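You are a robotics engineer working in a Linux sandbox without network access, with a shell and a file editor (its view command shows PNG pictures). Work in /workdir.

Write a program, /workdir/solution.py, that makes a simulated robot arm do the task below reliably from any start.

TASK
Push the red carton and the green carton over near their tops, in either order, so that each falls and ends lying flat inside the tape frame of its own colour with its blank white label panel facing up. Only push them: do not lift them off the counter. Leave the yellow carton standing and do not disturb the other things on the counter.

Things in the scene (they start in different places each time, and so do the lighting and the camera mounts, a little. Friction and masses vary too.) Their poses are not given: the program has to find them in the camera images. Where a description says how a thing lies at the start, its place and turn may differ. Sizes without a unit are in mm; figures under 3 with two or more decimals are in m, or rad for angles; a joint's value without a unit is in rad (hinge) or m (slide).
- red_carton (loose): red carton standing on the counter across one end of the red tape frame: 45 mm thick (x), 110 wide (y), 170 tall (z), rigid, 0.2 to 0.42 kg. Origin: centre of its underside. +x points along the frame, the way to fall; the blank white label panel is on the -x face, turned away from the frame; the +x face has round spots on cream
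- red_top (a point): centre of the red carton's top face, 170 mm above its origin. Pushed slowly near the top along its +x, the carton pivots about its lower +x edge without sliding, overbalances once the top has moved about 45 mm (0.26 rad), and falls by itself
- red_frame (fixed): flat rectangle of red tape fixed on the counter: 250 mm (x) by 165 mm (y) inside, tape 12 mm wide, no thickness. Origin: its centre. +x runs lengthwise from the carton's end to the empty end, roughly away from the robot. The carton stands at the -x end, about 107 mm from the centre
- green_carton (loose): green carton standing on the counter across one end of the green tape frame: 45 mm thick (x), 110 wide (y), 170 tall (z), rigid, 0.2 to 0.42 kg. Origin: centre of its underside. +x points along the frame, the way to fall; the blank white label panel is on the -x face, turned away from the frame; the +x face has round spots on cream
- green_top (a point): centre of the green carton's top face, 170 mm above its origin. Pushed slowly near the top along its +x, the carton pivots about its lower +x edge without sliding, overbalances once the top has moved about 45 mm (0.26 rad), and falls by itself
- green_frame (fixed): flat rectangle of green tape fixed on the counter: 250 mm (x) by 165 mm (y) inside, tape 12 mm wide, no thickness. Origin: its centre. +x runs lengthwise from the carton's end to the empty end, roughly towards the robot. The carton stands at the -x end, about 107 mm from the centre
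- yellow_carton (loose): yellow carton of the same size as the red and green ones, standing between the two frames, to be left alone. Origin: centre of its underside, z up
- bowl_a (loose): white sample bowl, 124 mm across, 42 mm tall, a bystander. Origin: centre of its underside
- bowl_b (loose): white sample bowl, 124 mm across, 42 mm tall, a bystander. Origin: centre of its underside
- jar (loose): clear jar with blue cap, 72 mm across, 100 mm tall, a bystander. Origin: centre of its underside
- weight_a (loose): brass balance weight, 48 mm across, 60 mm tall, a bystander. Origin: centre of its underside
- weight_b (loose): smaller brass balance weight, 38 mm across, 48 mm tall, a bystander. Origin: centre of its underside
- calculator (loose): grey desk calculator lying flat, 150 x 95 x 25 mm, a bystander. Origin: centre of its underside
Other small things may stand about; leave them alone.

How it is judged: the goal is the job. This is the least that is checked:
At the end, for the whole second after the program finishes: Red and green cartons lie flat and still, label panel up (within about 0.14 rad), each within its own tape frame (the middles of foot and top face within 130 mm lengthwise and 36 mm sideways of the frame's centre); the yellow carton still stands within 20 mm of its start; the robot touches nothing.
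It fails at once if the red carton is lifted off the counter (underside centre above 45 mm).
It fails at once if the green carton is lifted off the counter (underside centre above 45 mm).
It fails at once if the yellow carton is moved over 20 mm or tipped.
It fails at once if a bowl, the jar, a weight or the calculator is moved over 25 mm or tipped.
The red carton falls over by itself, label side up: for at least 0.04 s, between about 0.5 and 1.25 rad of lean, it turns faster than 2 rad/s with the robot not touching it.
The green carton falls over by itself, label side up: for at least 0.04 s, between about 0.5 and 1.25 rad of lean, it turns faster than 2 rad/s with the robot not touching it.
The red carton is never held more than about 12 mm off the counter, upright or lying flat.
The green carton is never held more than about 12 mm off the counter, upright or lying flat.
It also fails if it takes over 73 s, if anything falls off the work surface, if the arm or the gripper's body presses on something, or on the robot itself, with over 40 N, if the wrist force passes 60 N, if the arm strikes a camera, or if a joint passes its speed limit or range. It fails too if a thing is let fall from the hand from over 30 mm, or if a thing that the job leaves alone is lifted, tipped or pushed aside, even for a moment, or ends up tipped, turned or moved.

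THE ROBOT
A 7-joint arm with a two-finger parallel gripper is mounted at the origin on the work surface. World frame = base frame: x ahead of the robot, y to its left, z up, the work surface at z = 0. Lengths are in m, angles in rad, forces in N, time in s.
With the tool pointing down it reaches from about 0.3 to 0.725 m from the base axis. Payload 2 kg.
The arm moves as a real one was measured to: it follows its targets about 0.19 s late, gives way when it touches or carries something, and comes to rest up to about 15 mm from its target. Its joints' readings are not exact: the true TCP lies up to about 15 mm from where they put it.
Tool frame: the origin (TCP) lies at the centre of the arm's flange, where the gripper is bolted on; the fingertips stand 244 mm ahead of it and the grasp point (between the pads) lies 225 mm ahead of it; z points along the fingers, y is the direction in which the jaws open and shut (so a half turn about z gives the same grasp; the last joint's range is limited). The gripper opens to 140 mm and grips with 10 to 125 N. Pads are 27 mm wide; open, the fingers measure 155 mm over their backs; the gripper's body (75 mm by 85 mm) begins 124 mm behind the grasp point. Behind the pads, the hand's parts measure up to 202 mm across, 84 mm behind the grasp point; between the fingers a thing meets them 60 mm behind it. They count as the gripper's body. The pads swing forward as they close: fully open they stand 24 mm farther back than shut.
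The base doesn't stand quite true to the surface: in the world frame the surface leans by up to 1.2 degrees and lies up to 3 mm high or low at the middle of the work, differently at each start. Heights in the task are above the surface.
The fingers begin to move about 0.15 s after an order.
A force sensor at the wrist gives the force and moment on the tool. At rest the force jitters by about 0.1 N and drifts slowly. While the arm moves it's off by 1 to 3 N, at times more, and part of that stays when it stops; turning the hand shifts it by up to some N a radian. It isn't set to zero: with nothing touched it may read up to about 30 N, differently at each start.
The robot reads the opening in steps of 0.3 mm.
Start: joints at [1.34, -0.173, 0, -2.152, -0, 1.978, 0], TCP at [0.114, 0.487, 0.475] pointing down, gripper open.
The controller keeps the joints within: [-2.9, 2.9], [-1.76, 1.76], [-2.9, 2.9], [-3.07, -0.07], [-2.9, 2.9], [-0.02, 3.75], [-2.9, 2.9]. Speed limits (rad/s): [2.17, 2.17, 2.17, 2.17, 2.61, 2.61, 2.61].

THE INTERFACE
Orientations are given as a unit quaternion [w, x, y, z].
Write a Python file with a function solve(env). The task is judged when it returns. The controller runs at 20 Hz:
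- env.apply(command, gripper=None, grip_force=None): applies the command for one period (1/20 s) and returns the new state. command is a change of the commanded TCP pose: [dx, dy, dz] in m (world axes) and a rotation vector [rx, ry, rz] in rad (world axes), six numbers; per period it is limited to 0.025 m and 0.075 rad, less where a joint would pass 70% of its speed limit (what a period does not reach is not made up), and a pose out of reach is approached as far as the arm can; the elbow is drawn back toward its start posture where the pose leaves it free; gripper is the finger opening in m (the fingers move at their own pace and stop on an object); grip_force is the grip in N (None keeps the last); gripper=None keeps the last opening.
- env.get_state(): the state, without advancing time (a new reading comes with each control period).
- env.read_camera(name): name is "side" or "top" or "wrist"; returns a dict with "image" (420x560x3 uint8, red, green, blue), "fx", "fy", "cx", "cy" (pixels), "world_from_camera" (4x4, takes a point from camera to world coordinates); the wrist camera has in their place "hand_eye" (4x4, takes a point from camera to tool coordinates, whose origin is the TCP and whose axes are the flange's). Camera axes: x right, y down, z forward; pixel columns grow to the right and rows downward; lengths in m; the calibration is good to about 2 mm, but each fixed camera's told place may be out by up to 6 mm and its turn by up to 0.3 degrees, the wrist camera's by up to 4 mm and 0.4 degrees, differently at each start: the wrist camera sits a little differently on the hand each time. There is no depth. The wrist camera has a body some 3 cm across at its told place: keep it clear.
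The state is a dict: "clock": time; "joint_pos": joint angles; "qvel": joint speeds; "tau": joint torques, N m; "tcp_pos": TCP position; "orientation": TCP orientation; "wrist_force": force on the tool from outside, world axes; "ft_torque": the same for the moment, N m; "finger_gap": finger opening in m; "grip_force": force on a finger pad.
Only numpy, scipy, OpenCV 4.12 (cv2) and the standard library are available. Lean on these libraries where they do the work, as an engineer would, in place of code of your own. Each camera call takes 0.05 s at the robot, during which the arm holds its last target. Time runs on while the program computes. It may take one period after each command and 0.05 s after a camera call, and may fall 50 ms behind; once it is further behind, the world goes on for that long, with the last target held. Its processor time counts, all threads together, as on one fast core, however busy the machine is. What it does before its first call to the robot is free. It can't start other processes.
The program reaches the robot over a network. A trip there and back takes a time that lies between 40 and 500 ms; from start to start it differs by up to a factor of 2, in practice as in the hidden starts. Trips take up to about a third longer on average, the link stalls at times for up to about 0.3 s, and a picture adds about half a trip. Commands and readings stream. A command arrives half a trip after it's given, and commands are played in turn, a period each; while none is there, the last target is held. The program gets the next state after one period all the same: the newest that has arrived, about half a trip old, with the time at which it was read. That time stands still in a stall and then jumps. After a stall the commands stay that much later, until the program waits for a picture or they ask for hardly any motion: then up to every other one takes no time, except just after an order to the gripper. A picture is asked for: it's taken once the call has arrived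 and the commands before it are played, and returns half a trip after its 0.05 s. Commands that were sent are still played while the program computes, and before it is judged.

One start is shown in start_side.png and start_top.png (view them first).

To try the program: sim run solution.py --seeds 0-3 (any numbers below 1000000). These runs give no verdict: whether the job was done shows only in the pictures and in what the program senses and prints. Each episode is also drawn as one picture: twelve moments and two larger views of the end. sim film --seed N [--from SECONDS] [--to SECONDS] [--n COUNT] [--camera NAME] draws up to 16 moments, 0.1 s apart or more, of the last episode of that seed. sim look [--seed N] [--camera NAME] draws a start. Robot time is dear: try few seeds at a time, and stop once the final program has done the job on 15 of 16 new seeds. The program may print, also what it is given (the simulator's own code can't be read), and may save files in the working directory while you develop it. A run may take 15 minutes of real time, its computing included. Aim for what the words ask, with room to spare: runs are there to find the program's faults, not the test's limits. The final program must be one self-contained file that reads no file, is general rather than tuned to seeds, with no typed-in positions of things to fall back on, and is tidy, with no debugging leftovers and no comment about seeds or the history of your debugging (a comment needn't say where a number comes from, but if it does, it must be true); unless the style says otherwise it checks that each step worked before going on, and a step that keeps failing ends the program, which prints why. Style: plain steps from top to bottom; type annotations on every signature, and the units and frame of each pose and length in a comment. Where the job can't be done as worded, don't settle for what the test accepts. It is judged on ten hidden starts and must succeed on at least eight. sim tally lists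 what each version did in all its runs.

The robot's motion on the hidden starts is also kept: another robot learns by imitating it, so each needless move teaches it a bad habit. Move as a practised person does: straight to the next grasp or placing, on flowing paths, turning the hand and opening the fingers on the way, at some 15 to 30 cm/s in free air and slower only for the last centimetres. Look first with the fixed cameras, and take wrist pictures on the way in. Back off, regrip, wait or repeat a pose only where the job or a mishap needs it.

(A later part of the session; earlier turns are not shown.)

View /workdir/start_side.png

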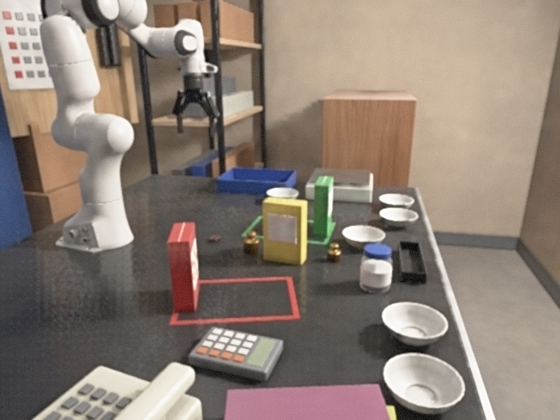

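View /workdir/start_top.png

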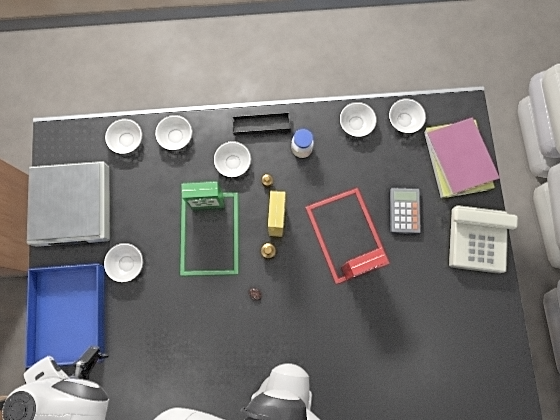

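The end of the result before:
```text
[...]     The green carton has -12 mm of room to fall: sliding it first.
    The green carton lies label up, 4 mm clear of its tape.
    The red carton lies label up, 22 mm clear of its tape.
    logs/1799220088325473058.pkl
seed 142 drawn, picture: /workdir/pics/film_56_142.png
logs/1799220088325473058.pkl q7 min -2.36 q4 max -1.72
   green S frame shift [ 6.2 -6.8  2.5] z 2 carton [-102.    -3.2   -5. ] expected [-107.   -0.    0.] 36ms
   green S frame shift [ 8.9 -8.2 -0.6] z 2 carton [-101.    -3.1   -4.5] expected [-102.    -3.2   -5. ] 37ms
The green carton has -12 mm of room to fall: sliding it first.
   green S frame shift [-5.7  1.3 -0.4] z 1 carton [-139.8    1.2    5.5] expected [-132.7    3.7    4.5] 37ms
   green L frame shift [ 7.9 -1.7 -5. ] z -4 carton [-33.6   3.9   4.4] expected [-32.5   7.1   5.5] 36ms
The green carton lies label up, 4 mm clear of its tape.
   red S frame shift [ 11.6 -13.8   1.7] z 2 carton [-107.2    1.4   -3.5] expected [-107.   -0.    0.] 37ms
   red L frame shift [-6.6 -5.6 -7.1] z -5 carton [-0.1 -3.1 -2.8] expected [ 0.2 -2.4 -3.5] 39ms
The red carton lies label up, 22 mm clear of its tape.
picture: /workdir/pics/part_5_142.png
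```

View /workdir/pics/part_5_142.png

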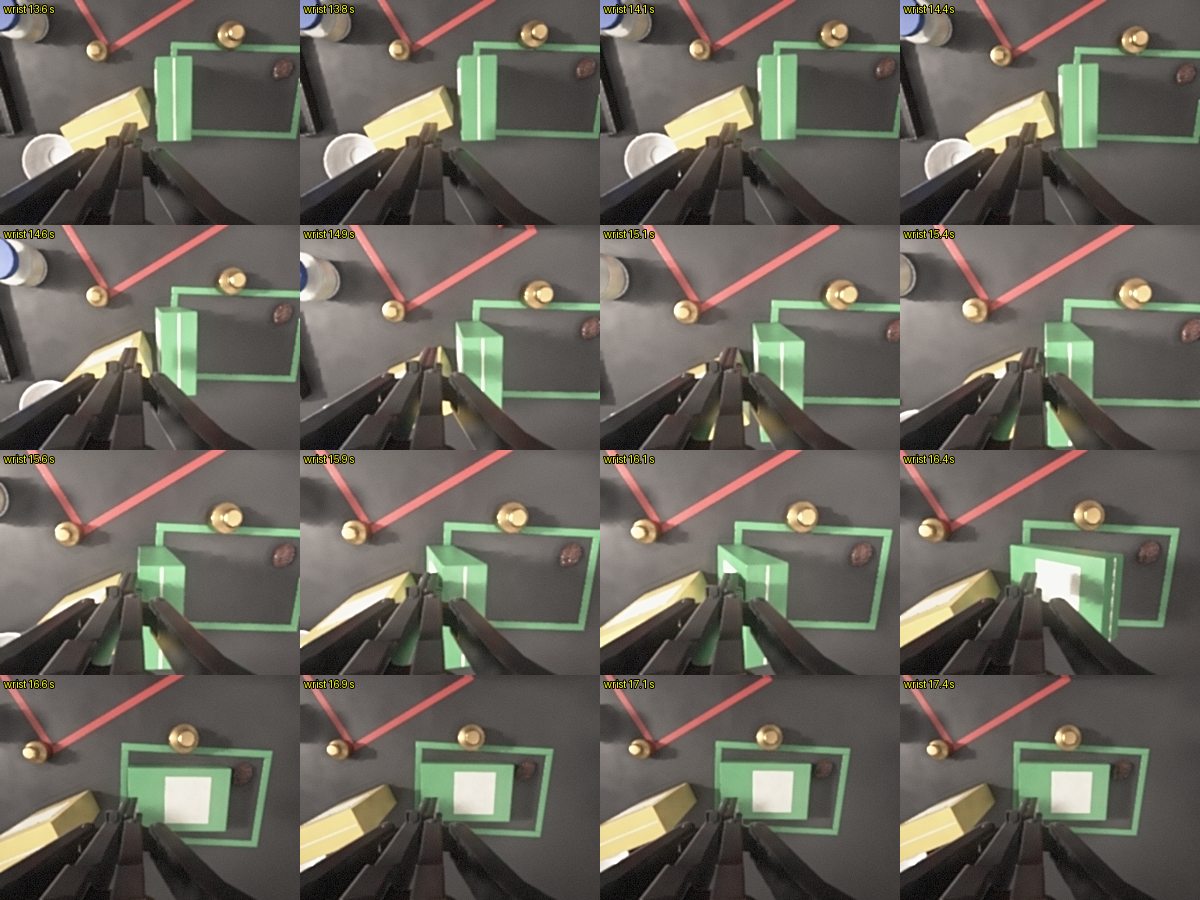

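```bash
cd /workdir; cat solution.py; python3 -m pyflakes solution.py 2>&1 | head
```

```text
"""Push the red and the green carton over into their tape frames.

The top camera finds the frames and whatever stands near them. For each carton the hand
comes in above and behind it, measures it with the wrist camera, tips it with the back of
the shut fingers and, once risen again, checks that it lies label up inside its frame.
A carton that would fall on something is first slid clear by a push near its foot; if the
frame has no clear place for it, it is left standing.

Units are m, rad, s and N. "World" is the robot's base frame. A carton's or a tape frame's
own axes have their origin on the counter under its centre, x along the fall and z up.
"""
from dataclasses import dataclass
from itertools import product
from typing import Any

import cv2
import numpy as np
from scipy.interpolate import make_interp_spline
from scipy.ndimage import convolve1d, map_coordinates
from scipy.optimize import least_squares
from scipy.signal.windows import hann
from scipy.spatial.transform import Rotation

# The things: sizes in m along their own axes.
STANDING = np.array([0.045, 0.110, 0.170])
LYING = STANDING[::-1]
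FRAME_INSIDE = np.array([0.250, 0.165, 0.0])
FRAME_OUTSIDE = FRAME_INSIDE + [0.024, 0.024, 0.0]
CARTON_IN_FRAME = -0.107  # m, along the tape frame's x
CALCULATOR = np.array([0.150, 0.095, 0.025])  # x towards its display, y towards its white keys
CALCULATOR_FROM_KEYS = (0.019, 0.032)  # m, own axes: its centre from that of its column of orange keys
JAR_HEIGHT, BOWL_HEIGHT, SMALL_HEIGHT = 0.100, 0.042, 0.025  # m above the counter

# The robot.
PERIOD = 0.05  # s
FINGERTIP = np.array([0.0, 0.0, 0.244])  # m, tool frame, fingers shut
FINGER_THICKNESS = 0.0075  # m, from the tool's axis to the back of a shut finger
UPRIGHT_REACH = 0.70  # m from the base axis; farther out the hand leans
MAX_TWIST = 2.6  # rad between the hand's heading and the arm's, short of the last joint's limit
MAX_FORCE = 15.0  # N of change at the wrist within one move
MAX_LAG = 0.04  # m that the fingertips' reading may trail the command when a move counts as done
TRAVEL_SPEED, NEAR_SPEED, PUSH_SPEED, CREEP_SPEED = 0.25, 0.16, 0.07, 0.03  # m/s
TURN_SPEED = 0.6  # rad/s

# The pushes: lengths in m along the standing carton's axes.
TOUCH = STANDING[0] / 2 + FINGER_THICKNESS  # of the fingertips from its centre at first contact
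TRAVEL_HEIGHT = STANDING[2] + 0.055
DROP_HEIGHT = STANDING[2] + 0.030  # from here the fingers go straight down, past any carton behind
PUSH_HEIGHT = STANDING[2] - 0.022
LOOK_ASIDE = 0.035  # short of the push line, so that the fingers do not hide the carton
RUN_UP = 0.030  # between finger and carton at the end of a descent
STROKE = 0.065  # well past the 0.045 at which the carton overbalances
STROKE_RISE = 0.006  # the pushed edge rises this much as the carton pivots
FOLLOW_THROUGH = 0.030  # further forward while the hand rises
FINGER_SPACE = np.array([RUN_UP + 2 * FINGER_THICKNESS, 0.030, 0.0])  # what they need behind the carton
SLIDE_HEIGHT = 0.028  # low enough for the carton to slide instead of tipping
SLIDE_LEAN = 0.40  # rad; keeps the hand's links off the carton while the tips slide it
THING_MARGIN, TAPE_MARGIN = 0.008, 0.004  # a carton that has less room than this is slid first
AMPLE_MARGIN = 0.018  # more room than this is not worth a longer slide

# Seeing.
MIN_SATURATION = {"red": 0.15, "green": 0.08, "yellow": 0.22, "orange": 0.04, "blue": 0.15, "brown": 0.17}
# Pixels (column, row) round the shut hand in the wrist picture; it mirrors the cartons' colours.
HAND = np.array([[0, 420], [0, 355], [135, 278], [178, 272], [182, 250], [216, 228], [262, 228], [265, 274],
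                 [305, 278], [475, 420]])
LABEL_AREA = 10000  # pixels; a label takes up less of a wrist picture than this
STRICTNESS = (1.0, 1.4, 0.75)  # factors on the saturation for a wrist picture and its retakes
TRIES = 3


class StepFailed(Exception):
    """A step did not work and the program has to end."""


@dataclass(frozen=True)
class Pose:
    """A thing that rests on the counter."""

    origin: np.ndarray  # m, world: centre of its underside
    yaw: float  # rad, world: heading of its x axis

    def axes(self) -> np.ndarray:
        """Its axes as columns, world."""
        cos, sin = np.cos(self.yaw), np.sin(self.yaw)
        return np.array([[cos, -sin, 0.0], [sin, cos, 0.0], [0.0, 0.0, 1.0]])

    def to_world(self, points: np.ndarray | list) -> np.ndarray:
        """Points in m, from its own axes to the world."""
        return points @ self.axes().T + self.origin

    def to_local(self, points: np.ndarray) -> np.ndarray:
        """Points in m, from the world to its own axes."""
        return (points - self.origin) @ self.axes()

    def moved(self, x: float, y: float = 0.0, turn: float = 0.0) -> "Pose":
        """The pose (world) after a shift (m, own axes) and a turn (rad)."""
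        return Pose(self.to_world([x, y, 0.0]), self.yaw + turn)

    def corners(self, size: np.ndarray) -> np.ndarray:
        """Corners (m, world) of a box of this size (m, own axes) at this pose."""
        return self.to_world(np.array(list(product((-0.5, 0.5), (-0.5, 0.5), (0, 1)))) * size)


@dataclass(frozen=True)
class Site:
    """A tape frame and its carton: poses in the world."""

    frame: Pose
    carton: Pose

    def shifted(self, shift: np.ndarray) -> "Site":
        """Both moved by the same shift (m, world)."""
        return Site(*(Pose(pose.origin + shift, pose.yaw) for pose in (self.frame, self.carton)))


@dataclass(frozen=True)
class View:
    """A picture and the camera that took it."""

    image: np.ndarray  # red, green, blue
    intrinsics: np.ndarray  # 3x3, pixels
    world_from_camera: np.ndarray  # 4x4, m

    def project(self, points: np.ndarray) -> np.ndarray:
        """Pixels (column, row) of points (m, world)."""
        axes, centre = self.world_from_camera[:3, :3], self.world_from_camera[:3, 3]
        rays = (points - centre) @ axes @ self.intrinsics.T
        return rays[:, :2] / rays[:, 2:]

    def at_height(self, pixels: np.ndarray, height: float) -> np.ndarray:
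        """Points (m, world) seen at these pixels, given their height (m, world)."""
        axes, centre = self.world_from_camera[:3, :3], self.world_from_camera[:3, 3]
        rays = np.c_[pixels, np.ones(len(pixels))] @ np.linalg.inv(self.intrinsics).T @ axes.T
        return centre + rays * (height - centre[2]) / rays[:, 2:]

    def outline(self, pose: Pose, size: np.ndarray) -> np.ndarray:
        """The polygon (pixels) round a box of this pose (world) and size (m)."""
        corners = self.project(pose.corners(size))
        return corners[cv2.convexHull(corners.astype(np.float32), returnPoints=False).ravel()]

    def paint(self, site: Site, size: np.ndarray) -> np.ndarray:
        """How a site (world) with a carton of this size (m) would look: 1 tape, 2 carton, else 0."""
        canvas = np.zeros(self.image.shape[:2], np.uint8)
        for pose, box, value in ((site.frame, FRAME_OUTSIDE, 1), (site.frame, FRAME_INSIDE, 0), (site.carton, size, 2)):
            cv2.fillConvexPoly(canvas, np.round(self.outline(pose, box)).astype(np.int32), value)
        return canvas


# ---------------------------------------------------------------- pictures

def read_tool_pose(env: Any) -> tuple[np.ndarray, Rotation]:
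    """The TCP's position (m, world) and orientation (world) as the robot reads them."""
    state = env.get_state()
    return np.array(state["tcp_pos"]), Rotation.from_quat(state["orientation"], scalar_first=True)


def take_picture(env: Any, camera: str) -> View:
    """Take a picture and place its camera in the world."""
    position_before, orientation_before = read_tool_pose(env)
    shot = env.read_camera(camera)
    intrinsics = np.array([[shot["fx"], 0, shot["cx"]], [0, shot["fy"], shot["cy"]], [0, 0, 1]])
    if camera != "wrist":
        return View(shot["image"], intrinsics, np.array(shot["world_from_camera"]))
    # The arm is still settling, and the picture falls between the readings before and after it.
    position_after, orientation_after = read_tool_pose(env)
    weights = [0.4, 0.6]
    world_from_tool = np.eye(4)  # m
    world_from_tool[:3, :3] = Rotation.concatenate([orientation_before, orientation_after]).mean(weights).as_matrix()
    world_from_tool[:3, 3] = np.average([position_before, position_after], axis=0, weights=weights)
    return View(shot["image"], intrinsics, world_from_tool @ shot["hand_eye"])


def colour_mask(image: np.ndarray, colour: str, strictness: float = 1.0) -> np.ndarray:
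    """1 where a pixel has the colour, else 0. Brass counts as yellow; pink and orange are not red."""
    red, green, blue = cv2.split(image.astype(np.float32))
    strength = {"red": red - np.maximum(green, blue) - np.abs(green - blue),
                "green": green - np.maximum(red, blue),
                "yellow": np.minimum(red, green) - blue,
                "orange": np.minimum(red - green - np.abs(green - blue), green - blue),
                "blue": blue - np.maximum(red, green),
                "brown": red - np.minimum(green, blue)}[colour]
    brightness = np.maximum.reduce([red, green, blue]) + 30  # the offset keeps dark noise out
    return np.uint8(strength > strictness * MIN_SATURATION[colour] * brightness)


def square(side: int) -> np.ndarray:
    """A square kernel, side in pixels."""
    return np.ones((side, side), np.uint8)


def pixels_of(mask: np.ndarray) -> np.ndarray:
    """The set pixels (column, row) of a mask."""
    return np.argwhere(mask)[:, ::-1]


def largest_patch(mask: np.ndarray, bridge: int) -> np.ndarray:
    """The largest part of a mask, counting pieces less than `bridge` pixels apart as one."""
    _, patches = cv2.connectedComponents(cv2.dilate(mask, square(bridge)))
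    return mask & (patches == np.bincount(patches[mask > 0], minlength=1).argmax())


# ---------------------------------------------------------------- the top camera

def fit_site_from_top(view: View, colour: str) -> Site | None:
    """The tape frame of this colour, with its carton at the usual place in it (world)."""
    mask = largest_patch(colour_mask(view.image, colour), bridge=15)
    carton = cv2.morphologyEx(cv2.morphologyEx(mask, cv2.MORPH_CLOSE, square(5)), cv2.MORPH_OPEN, square(9))
    tape = mask > cv2.dilate(carton, square(5))
    if not carton.any() or tape.sum() < 400:
        return None
    tape_points = view.at_height(pixels_of(tape), 0.0)  # m, world
    centre = cv2.minAreaRect(tape_points[:, :2].astype(np.float32))[0]  # m, world
    fall = tape_points.mean(0) - view.at_height(pixels_of(carton), STANDING[2] / 2).mean(0)  # m, world

    def off_tape(x_y_yaw: np.ndarray) -> np.ndarray:
        """Distance (m) of each tape point from the middle of the tape, for a pose in the world."""
        local = Pose(np.r_[x_y_yaw[:2], 0.0], x_y_yaw[2]).to_local(tape_points)
        return (np.abs(local) - (FRAME_INSIDE + FRAME_OUTSIDE) / 4)[:, :2].max(1)

    fit = least_squares(off_tape, [*centre, np.arctan2(fall[1], fall[0])], loss="cauchy", f_scale=0.008)
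    if np.mean(np.abs(fit.fun) < 0.012) < 0.6:
        return None
    frame = Pose(np.r_[fit.x[:2], 0.0], fit.x[2])
    return Site(frame, frame.moved(CARTON_IN_FRAME))


def find_calculator(view: View, sites: list[Site]) -> np.ndarray:
    """Points (m, world) under the calculator, if it lies near a site (world), from a top picture.

    Its grey body hardly shows on the counter, so it is placed by its column of orange keys.
    """
    near_yellow = cv2.dilate(colour_mask(view.image, "yellow"), square(7))  # beside red tape it blurs to orange
    orange = cv2.morphologyEx(np.uint8(colour_mask(view.image, "orange") > near_yellow), cv2.MORPH_OPEN, square(3))
    nearby = np.zeros_like(orange)
    for site in sites:
        cv2.fillConvexPoly(nearby, np.int32(view.outline(site.frame, FRAME_OUTSIDE + [0.2, 0.3, 0.0])), 1)
    keys = view.at_height(pixels_of(largest_patch(orange & nearby, bridge=7)), CALCULATOR[2])  # m, world
    if len(keys) < 40:
        return np.empty((0, 3))
    along_x, along_y = cv2.fitLine(keys[:, :2].astype(np.float32), cv2.DIST_L2, 0, 0.01, 0.01).ravel()[:2]
    column = Pose(keys.mean(0) * [1, 1, 0], np.arctan2(along_y, along_x))  # world
    if not 0.07 < np.ptp(column.to_local(keys)[:, 0]) < 0.12:  # m: the length of the whole column
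        return np.empty((0, 3))
    body = np.mgrid[-0.5:0.5:31j, -0.5:0.5:20j, 1:2].reshape(3, -1).T * CALCULATOR  # m, its own axes
    either_way = [column.moved(0.0, turn=turn).moved(*CALCULATOR_FROM_KEYS).to_world(body) for turn in (0, np.pi)]
    whiteness = view.image.min(2)
    return max(either_way, key=lambda points: map_coordinates(whiteness, view.project(points).T[::-1], order=0).mean())


def find_bystanders(view: View, sites: list[Site]) -> np.ndarray:
    """Points (m, world) that other things take up, from a top picture.

    Each kind is told by its colour and placed by its height. The tall ones come first, so
    that their sides are not taken for something lower.
    """
    painted = np.maximum.reduce([view.paint(site, STANDING) for site in sites])
    tape = cv2.dilate(np.uint8(painted == 1), square(7))
    explained = cv2.dilate(np.uint8(painted == 2), square(9))
    yellow = cv2.morphologyEx(colour_mask(view.image, "yellow"), cv2.MORPH_CLOSE, square(3))
    small = yellow | (colour_mask(view.image, "brown") > tape)
    whiteness = view.image.min(2)
    white_rims = np.uint8((whiteness > 125) & (whiteness - cv2.erode(whiteness, square(5)) > 70)) > tape

    found = [find_calculator(view, sites)]
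    for mask, height, solid in ((largest_patch(yellow, bridge=1), STANDING[2], True),
                                (colour_mask(view.image, "blue"), JAR_HEIGHT, False),
                                (small, SMALL_HEIGHT, True),
                                (white_rims, BOWL_HEIGHT, False)):
        _, patches = cv2.connectedComponents(np.uint8(mask > explained))
        points = view.at_height(pixels_of((patches > 0) & (np.bincount(patches.ravel())[patches] > 25)), height)
        if solid:  # its colour reaches down to the counter
            feet = view.project(points - [0.0, 0.0, height - 0.008])
            points = points[map_coordinates(mask, feet.T[::-1], order=0) > 0]
        found.append(points)
        sides = np.zeros_like(explained)
        for share in np.linspace(0, 1, 5):
            columns, rows = np.round(view.project(points * [1, 1, share])).astype(int).T
            sides[rows.clip(0, sides.shape[0] - 1), columns.clip(0, sides.shape[1] - 1)] = 1
        explained |= cv2.dilate(sides, square(5))
    return np.vstack(found)


# ---------------------------------------------------------------- the wrist camera

def silhouette(image: np.ndarray, colour: str, strictness: float, hidden: np.ndarray) -> np.ndarray:
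    """The mask of a colour outside the hidden pixels, with the carton's white seam and label filled in."""
    mask = np.uint8(colour_mask(image, colour, strictness) > hidden)
< truncated lines 288-368 >
... the top of a lying carton (pose in the world) shows a white panel free of spots."""
    panel = np.mgrid[-0.005:0.040:12j, -0.025:0.025:12j].reshape(2, -1).T  # m, its own axes
    pixels = view.project(carton.to_world(np.c_[panel, np.full(len(panel), LYING[2])]))
    samples = cv2.remap(view.image, pixels[None].astype(np.float32), None, cv2.INTER_LINEAR)
    _, saturation, value = cv2.cvtColor(samples, cv2.COLOR_RGB2HSV)[0].T
    return bool(np.mean((saturation < 50) & (value > 90)) > 0.8)


# ---------------------------------------------------------------- the room a carton needs

def landing(carton: Pose) -> Pose:
    """Where a standing carton will lie once it has pivoted about its front edge (both world)."""
    return carton.moved((STANDING[0] + LYING[0]) / 2)


def room_to_tape(frame: Pose, lying: Pose) -> float:
    """The least distance (m) from a lying carton to the tape's inner edge (poses in the world)."""
    return (FRAME_INSIDE / 2 - np.abs(frame.to_local(lying.corners(LYING))))[:, :2].min()


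def room_to_things(box: Pose, size: np.ndarray, things: np.ndarray) -> float:
    """The least level distance (m) from a box (pose in the world, size in m) to points (m, world)."""
    excess = (np.abs(box.to_local(things)) - size / 2)[:, :2]
    return np.min(np.linalg.norm(excess.clip(0), axis=1) + np.minimum(excess.max(1), 0), initial=np.inf)


def best_aim(carton: Pose, things: np.ndarray) -> tuple[Pose, float]:
    """Where to push a carton so that the fingers miss the tall things behind it (m; all world).

    Returns its pose shifted sideways onto the push line, and the room (m) left round the fingers.
    """
    tall = things[things[:, 2] - carton.origin[2] > (JAR_HEIGHT + STANDING[2]) / 2]  # m, world
    aims = []
    for aside in (0.0, 0.015, -0.015, 0.030, -0.030):  # m
        fingers = carton.moved(-(STANDING[0] + FINGER_SPACE[0]) / 2, aside)  # world
        aims.append((carton.moved(0.0, aside), room_to_things(fingers, FINGER_SPACE, tall)))
        if aims[-1][1] >= AMPLE_MARGIN:
            break
    return max(aims, key=lambda aim: aim[1])


def least_room(frame: Pose, carton: Pose, things: np.ndarray) -> float:
    """The least room (m) for the fingers and the fallen carton if it is tipped from here (all world)."""
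    lying = landing(carton)
    return min(room_to_tape(frame, lying), room_to_things(lying, LYING, things), best_aim(carton, things)[1])


def is_clear(site: Site, things: np.ndarray) -> bool:
    """Whether the site's carton can be tipped well clear of its tape and the things (m; all world)."""
    lying = landing(site.carton)
    room = min(room_to_things(lying, LYING, things), best_aim(site.carton, things)[1])  # m
    return room >= THING_MARGIN and room_to_tape(site.frame, lying) >= TAPE_MARGIN


def best_slide(site: Site, things: np.ndarray) -> tuple[Pose, float]:
    """The pose (world) within one slide that leaves most room among the things (m, world), and that room (m)."""
    def room_at(goal: Pose) -> float:
        """The least room (m) for standing at a goal (world) and being tipped from there."""
        return min(least_room(site.frame, goal, things), room_to_things(goal, STANDING, things), AMPLE_MARGIN)

    def effort(goal: Pose) -> float:
        """The room (m) that a slide to a goal (world) must gain to be worth its length and turn."""
        return 0.03 * np.linalg.norm(goal.origin - site.carton.origin) + 0.01 * abs(goal.yaw - site.carton.yaw)

    options = product(np.arange(0.008, 0.05, 0.003), np.linspace(-0.5, 0.5, 7), np.linspace(-0.09, 0.09, 7))
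    goals = (site.carton.moved(-back, back * slant, turn) for back, slant, turn in options)  # world
    best = max(goals, key=lambda goal: room_at(goal) - effort(goal))
    return best, room_at(best)


# ---------------------------------------------------------------- moving

class Arm:
    """Streams fingertip paths, with the fingers shut, and keeps track of the commanded pose."""

    def __init__(self, env: Any) -> None:
        self.env = env
        self.position, self.orientation = read_tool_pose(env)  # commanded TCP: m, world

    def fingertip(self) -> np.ndarray:
        """The commanded place of the fingertips: m, world."""
        return self.position + self.orientation.apply(FINGERTIP)

    def way_to(self, goal: np.ndarray) -> np.ndarray:
        """From the fingertips, as the robot reads them, to a goal: m, world."""
        position, orientation = read_tool_pose(self.env)
        return goal - position - orientation.apply(FINGERTIP)

    def step(self, position: np.ndarray, orientation: Rotation, free_force: np.ndarray) -> None:
        """Command a TCP pose (m, world) for one period; the wrist force (N, world) must stay near free_force."""
        turn = (orientation * self.orientation.inv()).as_rotvec()  # rad, world
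        state = self.env.apply(np.r_[position - self.position, turn], gripper=0.0)
        self.position, self.orientation = position, orientation
        if np.linalg.norm(state["wrist_force"] - free_force) > MAX_FORCE:
            raise StepFailed("the hand ran into something")

    def sweep(self, waypoints: np.ndarray, orientations: list[Rotation], speeds: list[float]) -> None:
        """Lead the fingertips past waypoints (m, world), each with its orientation (world) and speed (m/s).

        Smoothing the timed path rounds its corners and eases its start and end.
        """
        points = np.vstack([self.fingertip(), waypoints])  # m, world
        keys = Rotation.concatenate([self.orientation, *orientations])
        turns = (keys * self.orientation.inv()).as_rotvec()  # rad, world: from the present orientation
        tip_travel, tcp_travel, angles = (np.linalg.norm(np.diff(values, axis=0), axis=1)  # m, m, rad
                                          for values in (points, points - keys.apply(FINGERTIP), turns))
        durations = np.max([tip_travel / speeds, tcp_travel / speeds, angles / TURN_SPEED], axis=0).clip(PERIOD)  # s
        arrivals = np.r_[0, np.cumsum(durations)]  # s
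        times = np.arange(-3, arrivals[-1] / PERIOD + 5) * PERIOD  # s
        path = make_interp_spline(arrivals, np.c_[points, turns], k=1)(times.clip(0, arrivals[-1]))
        path = convolve1d(path, hann(11) / hann(11).sum(), axis=0, mode="nearest")
        free_force = np.array(self.env.get_state()["wrist_force"])
        for fingertip, orientation in zip(path[:, :3], Rotation.from_rotvec(path[:, 3:]) * self.orientation):
            self.step(fingertip - orientation.apply(FINGERTIP), orientation, free_force)
        for _ in range(round(2.0 / PERIOD)):
            if np.linalg.norm(self.way_to(points[-1])) < MAX_LAG:
                return
            self.step(self.position, self.orientation, free_force)
        raise StepFailed("the hand does not arrive where it was sent")

    def creep(self, goal: np.ndarray) -> None:
        """Bring the fingertips to a goal (m, world) by the robot's readings, making up for the arm's give."""
        free_force = np.array(self.env.get_state()["wrist_force"])
        for _ in range(round(6.0 / PERIOD)):
            error = self.way_to(goal)  # m, world
            distance = np.linalg.norm(error)
            if distance < 0.003:
                return
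            gain = min(1.3, CREEP_SPEED / distance)  # 1/s, low enough for the arm's delay
            self.step(self.position + gain * error * PERIOD, self.orientation, free_force)
        raise StepFailed("the hand cannot reach the place from which to slide the carton")


def heading_across(carton: Pose, present: Rotation) -> float:
    """The hand's heading (rad, world) nearest its present one that turns a finger's back to a carton (world)."""
    across = carton.axes()[:, 1]
    across *= np.sign(across @ present.apply([1, 0, 0]))
    return np.arctan2(across[1], across[0])


def tipping_orientation(carton: Pose, present: Rotation) -> Rotation:
    """The hand's orientation (world) for tipping a carton (world): upright where the reach allows."""
    behind = carton.to_world([-TOUCH - RUN_UP, 0, 0])  # m, world
    bearing = np.arctan2(behind[1], behind[0])  # rad, world
    heading = np.clip(heading_across(carton, present), bearing - MAX_TWIST, bearing + MAX_TWIST)
    lean = np.arcsin(np.clip((np.hypot(*behind[:2]) - UPRIGHT_REACH) / FINGERTIP[2], 0, 0.5))
    lean_outwards = Rotation.from_rotvec(lean * np.array([np.sin(bearing), -np.cos(bearing), 0]))
    return lean_outwards * Rotation.from_euler("xz", [np.pi, heading])


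# ---------------------------------------------------------------- the steps

def survey(env: Any) -> tuple[dict[str, Site], np.ndarray]:
    """Both sites (world) and the points that bystanders take up (m, world), from the top camera."""
    for _ in range(TRIES):
        view = take_picture(env, "top")
        sites = {colour: fit_site_from_top(view, colour) for colour in ("red", "green")}
        if all(sites.values()):
            return sites, find_bystanders(view, list(sites.values()))
    raise StepFailed("the top camera does not show both frames with their cartons")


def approach(arm: Arm, carton: Pose) -> None:
    """Travel above the cartons to where the wrist camera sees this one (pose in the world)."""
    orientation = tipping_orientation(carton, arm.orientation)
    above = carton.to_world([[-TOUCH - RUN_UP, 0, TRAVEL_HEIGHT]])  # m, world
    lookout = above + orientation.apply([LOOK_ASIDE, 0, 0])  # m, world
    is_near = np.linalg.norm(lookout - arm.fingertip()) < 0.2  # m
    arm.sweep(lookout, [orientation], [NEAR_SPEED if is_near else TRAVEL_SPEED])


def measure(env: Any, colour: str, guess: Site) -> Site:
    """The frame and its standing carton (world) from the wrist camera, given a guess (world)."""
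    for strictness in STRICTNESS:
        site = fit_site_from_wrist(take_picture(env, "wrist"), colour, guess, STANDING, strictness)
        if site:
            return site
    raise StepFailed(f"the wrist camera does not show the {colour} carton standing")


def slide(arm: Arm, carton: Pose, goal: Pose) -> None:
    """Slide a standing carton back to a goal (both world) by pushing near the foot of its front."""
    lean_away = Rotation.from_rotvec(SLIDE_LEAN * goal.axes()[:, 1])
    leaning = lean_away * Rotation.from_euler("xz", [np.pi, heading_across(goal, arm.orientation)])  # world
    upright = arm.orientation  # world
    back = goal.to_local(carton.origin)  # m, the goal's axes
    # Pushing in line with the carton's centre keeps it from turning off the finger's flat edge.
    contact = np.array([TOUCH, back[1] / back[0] * STANDING[0] / 2, SLIDE_HEIGHT])  # m, the carton's axes
    start = goal.to_world(contact + back + [0.008, 0, 0])  # m, world
    ready = goal.to_world(contact + back + [0.020, 0, 0])  # m, world
    above = goal.to_world(back + [TOUCH + RUN_UP, contact[1], TRAVEL_HEIGHT])  # m, world
    arm.sweep(np.array([above, ready]), [upright, leaning], [NEAR_SPEED, NEAR_SPEED])
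    arm.creep(start)
    arm.creep(goal.to_world(contact))
    arm.sweep(np.array([ready, above]), [leaning, upright], [NEAR_SPEED, NEAR_SPEED])


def line_up(env: Any, arm: Arm, colour: str, guess: Site, nearby: np.ndarray) -> Site:
    """Come to the carton and see to it that it will land clear; returns its site (world).

    `guess` is in the world; `nearby` holds the bystanders' points in m along the tape frame's axes.
    """
    for slides_left in range(TRIES, -1, -1):
        approach(arm, guess.carton)
        site = measure(env, colour, guess)
        if is_clear(site, site.frame.to_world(nearby)):
            return site
        site = measure(env, colour, site)  # a tight place needs a picture with the arm at rest
        things = site.frame.to_world(nearby)  # m, world
        room = least_room(site.frame, site.carton, things)  # m
        goal, room_at_goal = best_slide(site, things)
        if is_clear(site, things) or room_at_goal < max(room, 0) + 0.003 or not slides_left:
            break
        print(f"The {colour} carton has {room * 1000:.0f} mm of room to fall: sliding it first.")
        slide(arm, site.carton, goal)
        guess = Site(site.frame, goal)
    if room < 0:
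        raise StepFailed(f"the {colour} carton cannot be tipped into its frame without hitting something")
    return site


def tip_over(arm: Arm, carton: Pose, things: np.ndarray) -> None:
    """Dip behind a carton, clear of the things (m; both world), push it near its top and rise, in one sweep."""
    aim, _ = best_aim(carton, things)  # world
    waypoints = [[-TOUCH - RUN_UP, 0, DROP_HEIGHT],  # m, the aim's axes
                 [-TOUCH - RUN_UP, 0, PUSH_HEIGHT],
                 [-TOUCH, 0, PUSH_HEIGHT],
                 [-TOUCH + STROKE, 0, PUSH_HEIGHT + STROKE_RISE],
                 [-TOUCH + STROKE + FOLLOW_THROUGH, 0, TRAVEL_HEIGHT]]
    speeds = [NEAR_SPEED, NEAR_SPEED, PUSH_SPEED, PUSH_SPEED, NEAR_SPEED]
    arm.sweep(aim.to_world(waypoints), [arm.orientation] * len(waypoints), speeds)


def has_fallen(env: Any, colour: str, before: Site) -> bool:
    """Whether the carton of this site (world) now lies label up in its frame; False if it still stands."""
    fault = "is seen neither standing nor lying label up"
    for strictness in STRICTNESS:
        view = take_picture(env, "wrist")
        site = fit_site_from_wrist(view, colour, Site(before.frame, landing(before.carton)), LYING, strictness)
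        if site and label_is_up(view, site.carton):
            room = room_to_tape(site.frame, site.carton)  # m
            if room >= 0:
                print(f"The {colour} carton lies label up, {room * 1000:.0f} mm clear of its tape.")
                return True
            fault = f"lies {-room * 1000:.0f} mm over the inner edge of its tape"
        elif fit_site_from_wrist(view, colour, before, STANDING, strictness):
            return False
    raise StepFailed(f"the {colour} carton {fault}")


def topple(env: Any, arm: Arm, colour: str, site: Site, bystanders: np.ndarray) -> None:
    """Push one carton over into its frame; the site and the bystanders' points (m) are in the world."""
    nearby = site.frame.to_local(bystanders)  # m, the tape frame's axes
    nearby = nearby[(np.abs(nearby[:, :2]) < FRAME_OUTSIDE[:2] / 2 + [0.11, 0.01]).all(1)]
    for _ in range(TRIES):
        site = line_up(env, arm, colour, site, nearby)
        tip_over(arm, site.carton, site.frame.to_world(nearby))
        if has_fallen(env, colour, site):
            return
    raise StepFailed(f"the {colour} carton still stands after {TRIES} pushes")


def solve(env: Any) -> None:
    """Topple both cartons, the nearer one first."""
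    try:
        sites, bystanders = survey(env)
        arm = Arm(env)
        for colour in sorted(sites, key=lambda name: np.linalg.norm(sites[name].frame.origin - arm.fingertip())):
            topple(env, arm, colour, sites[colour], bystanders)
    except StepFailed as reason:
        print(f"Stopped: {reason}.")
```

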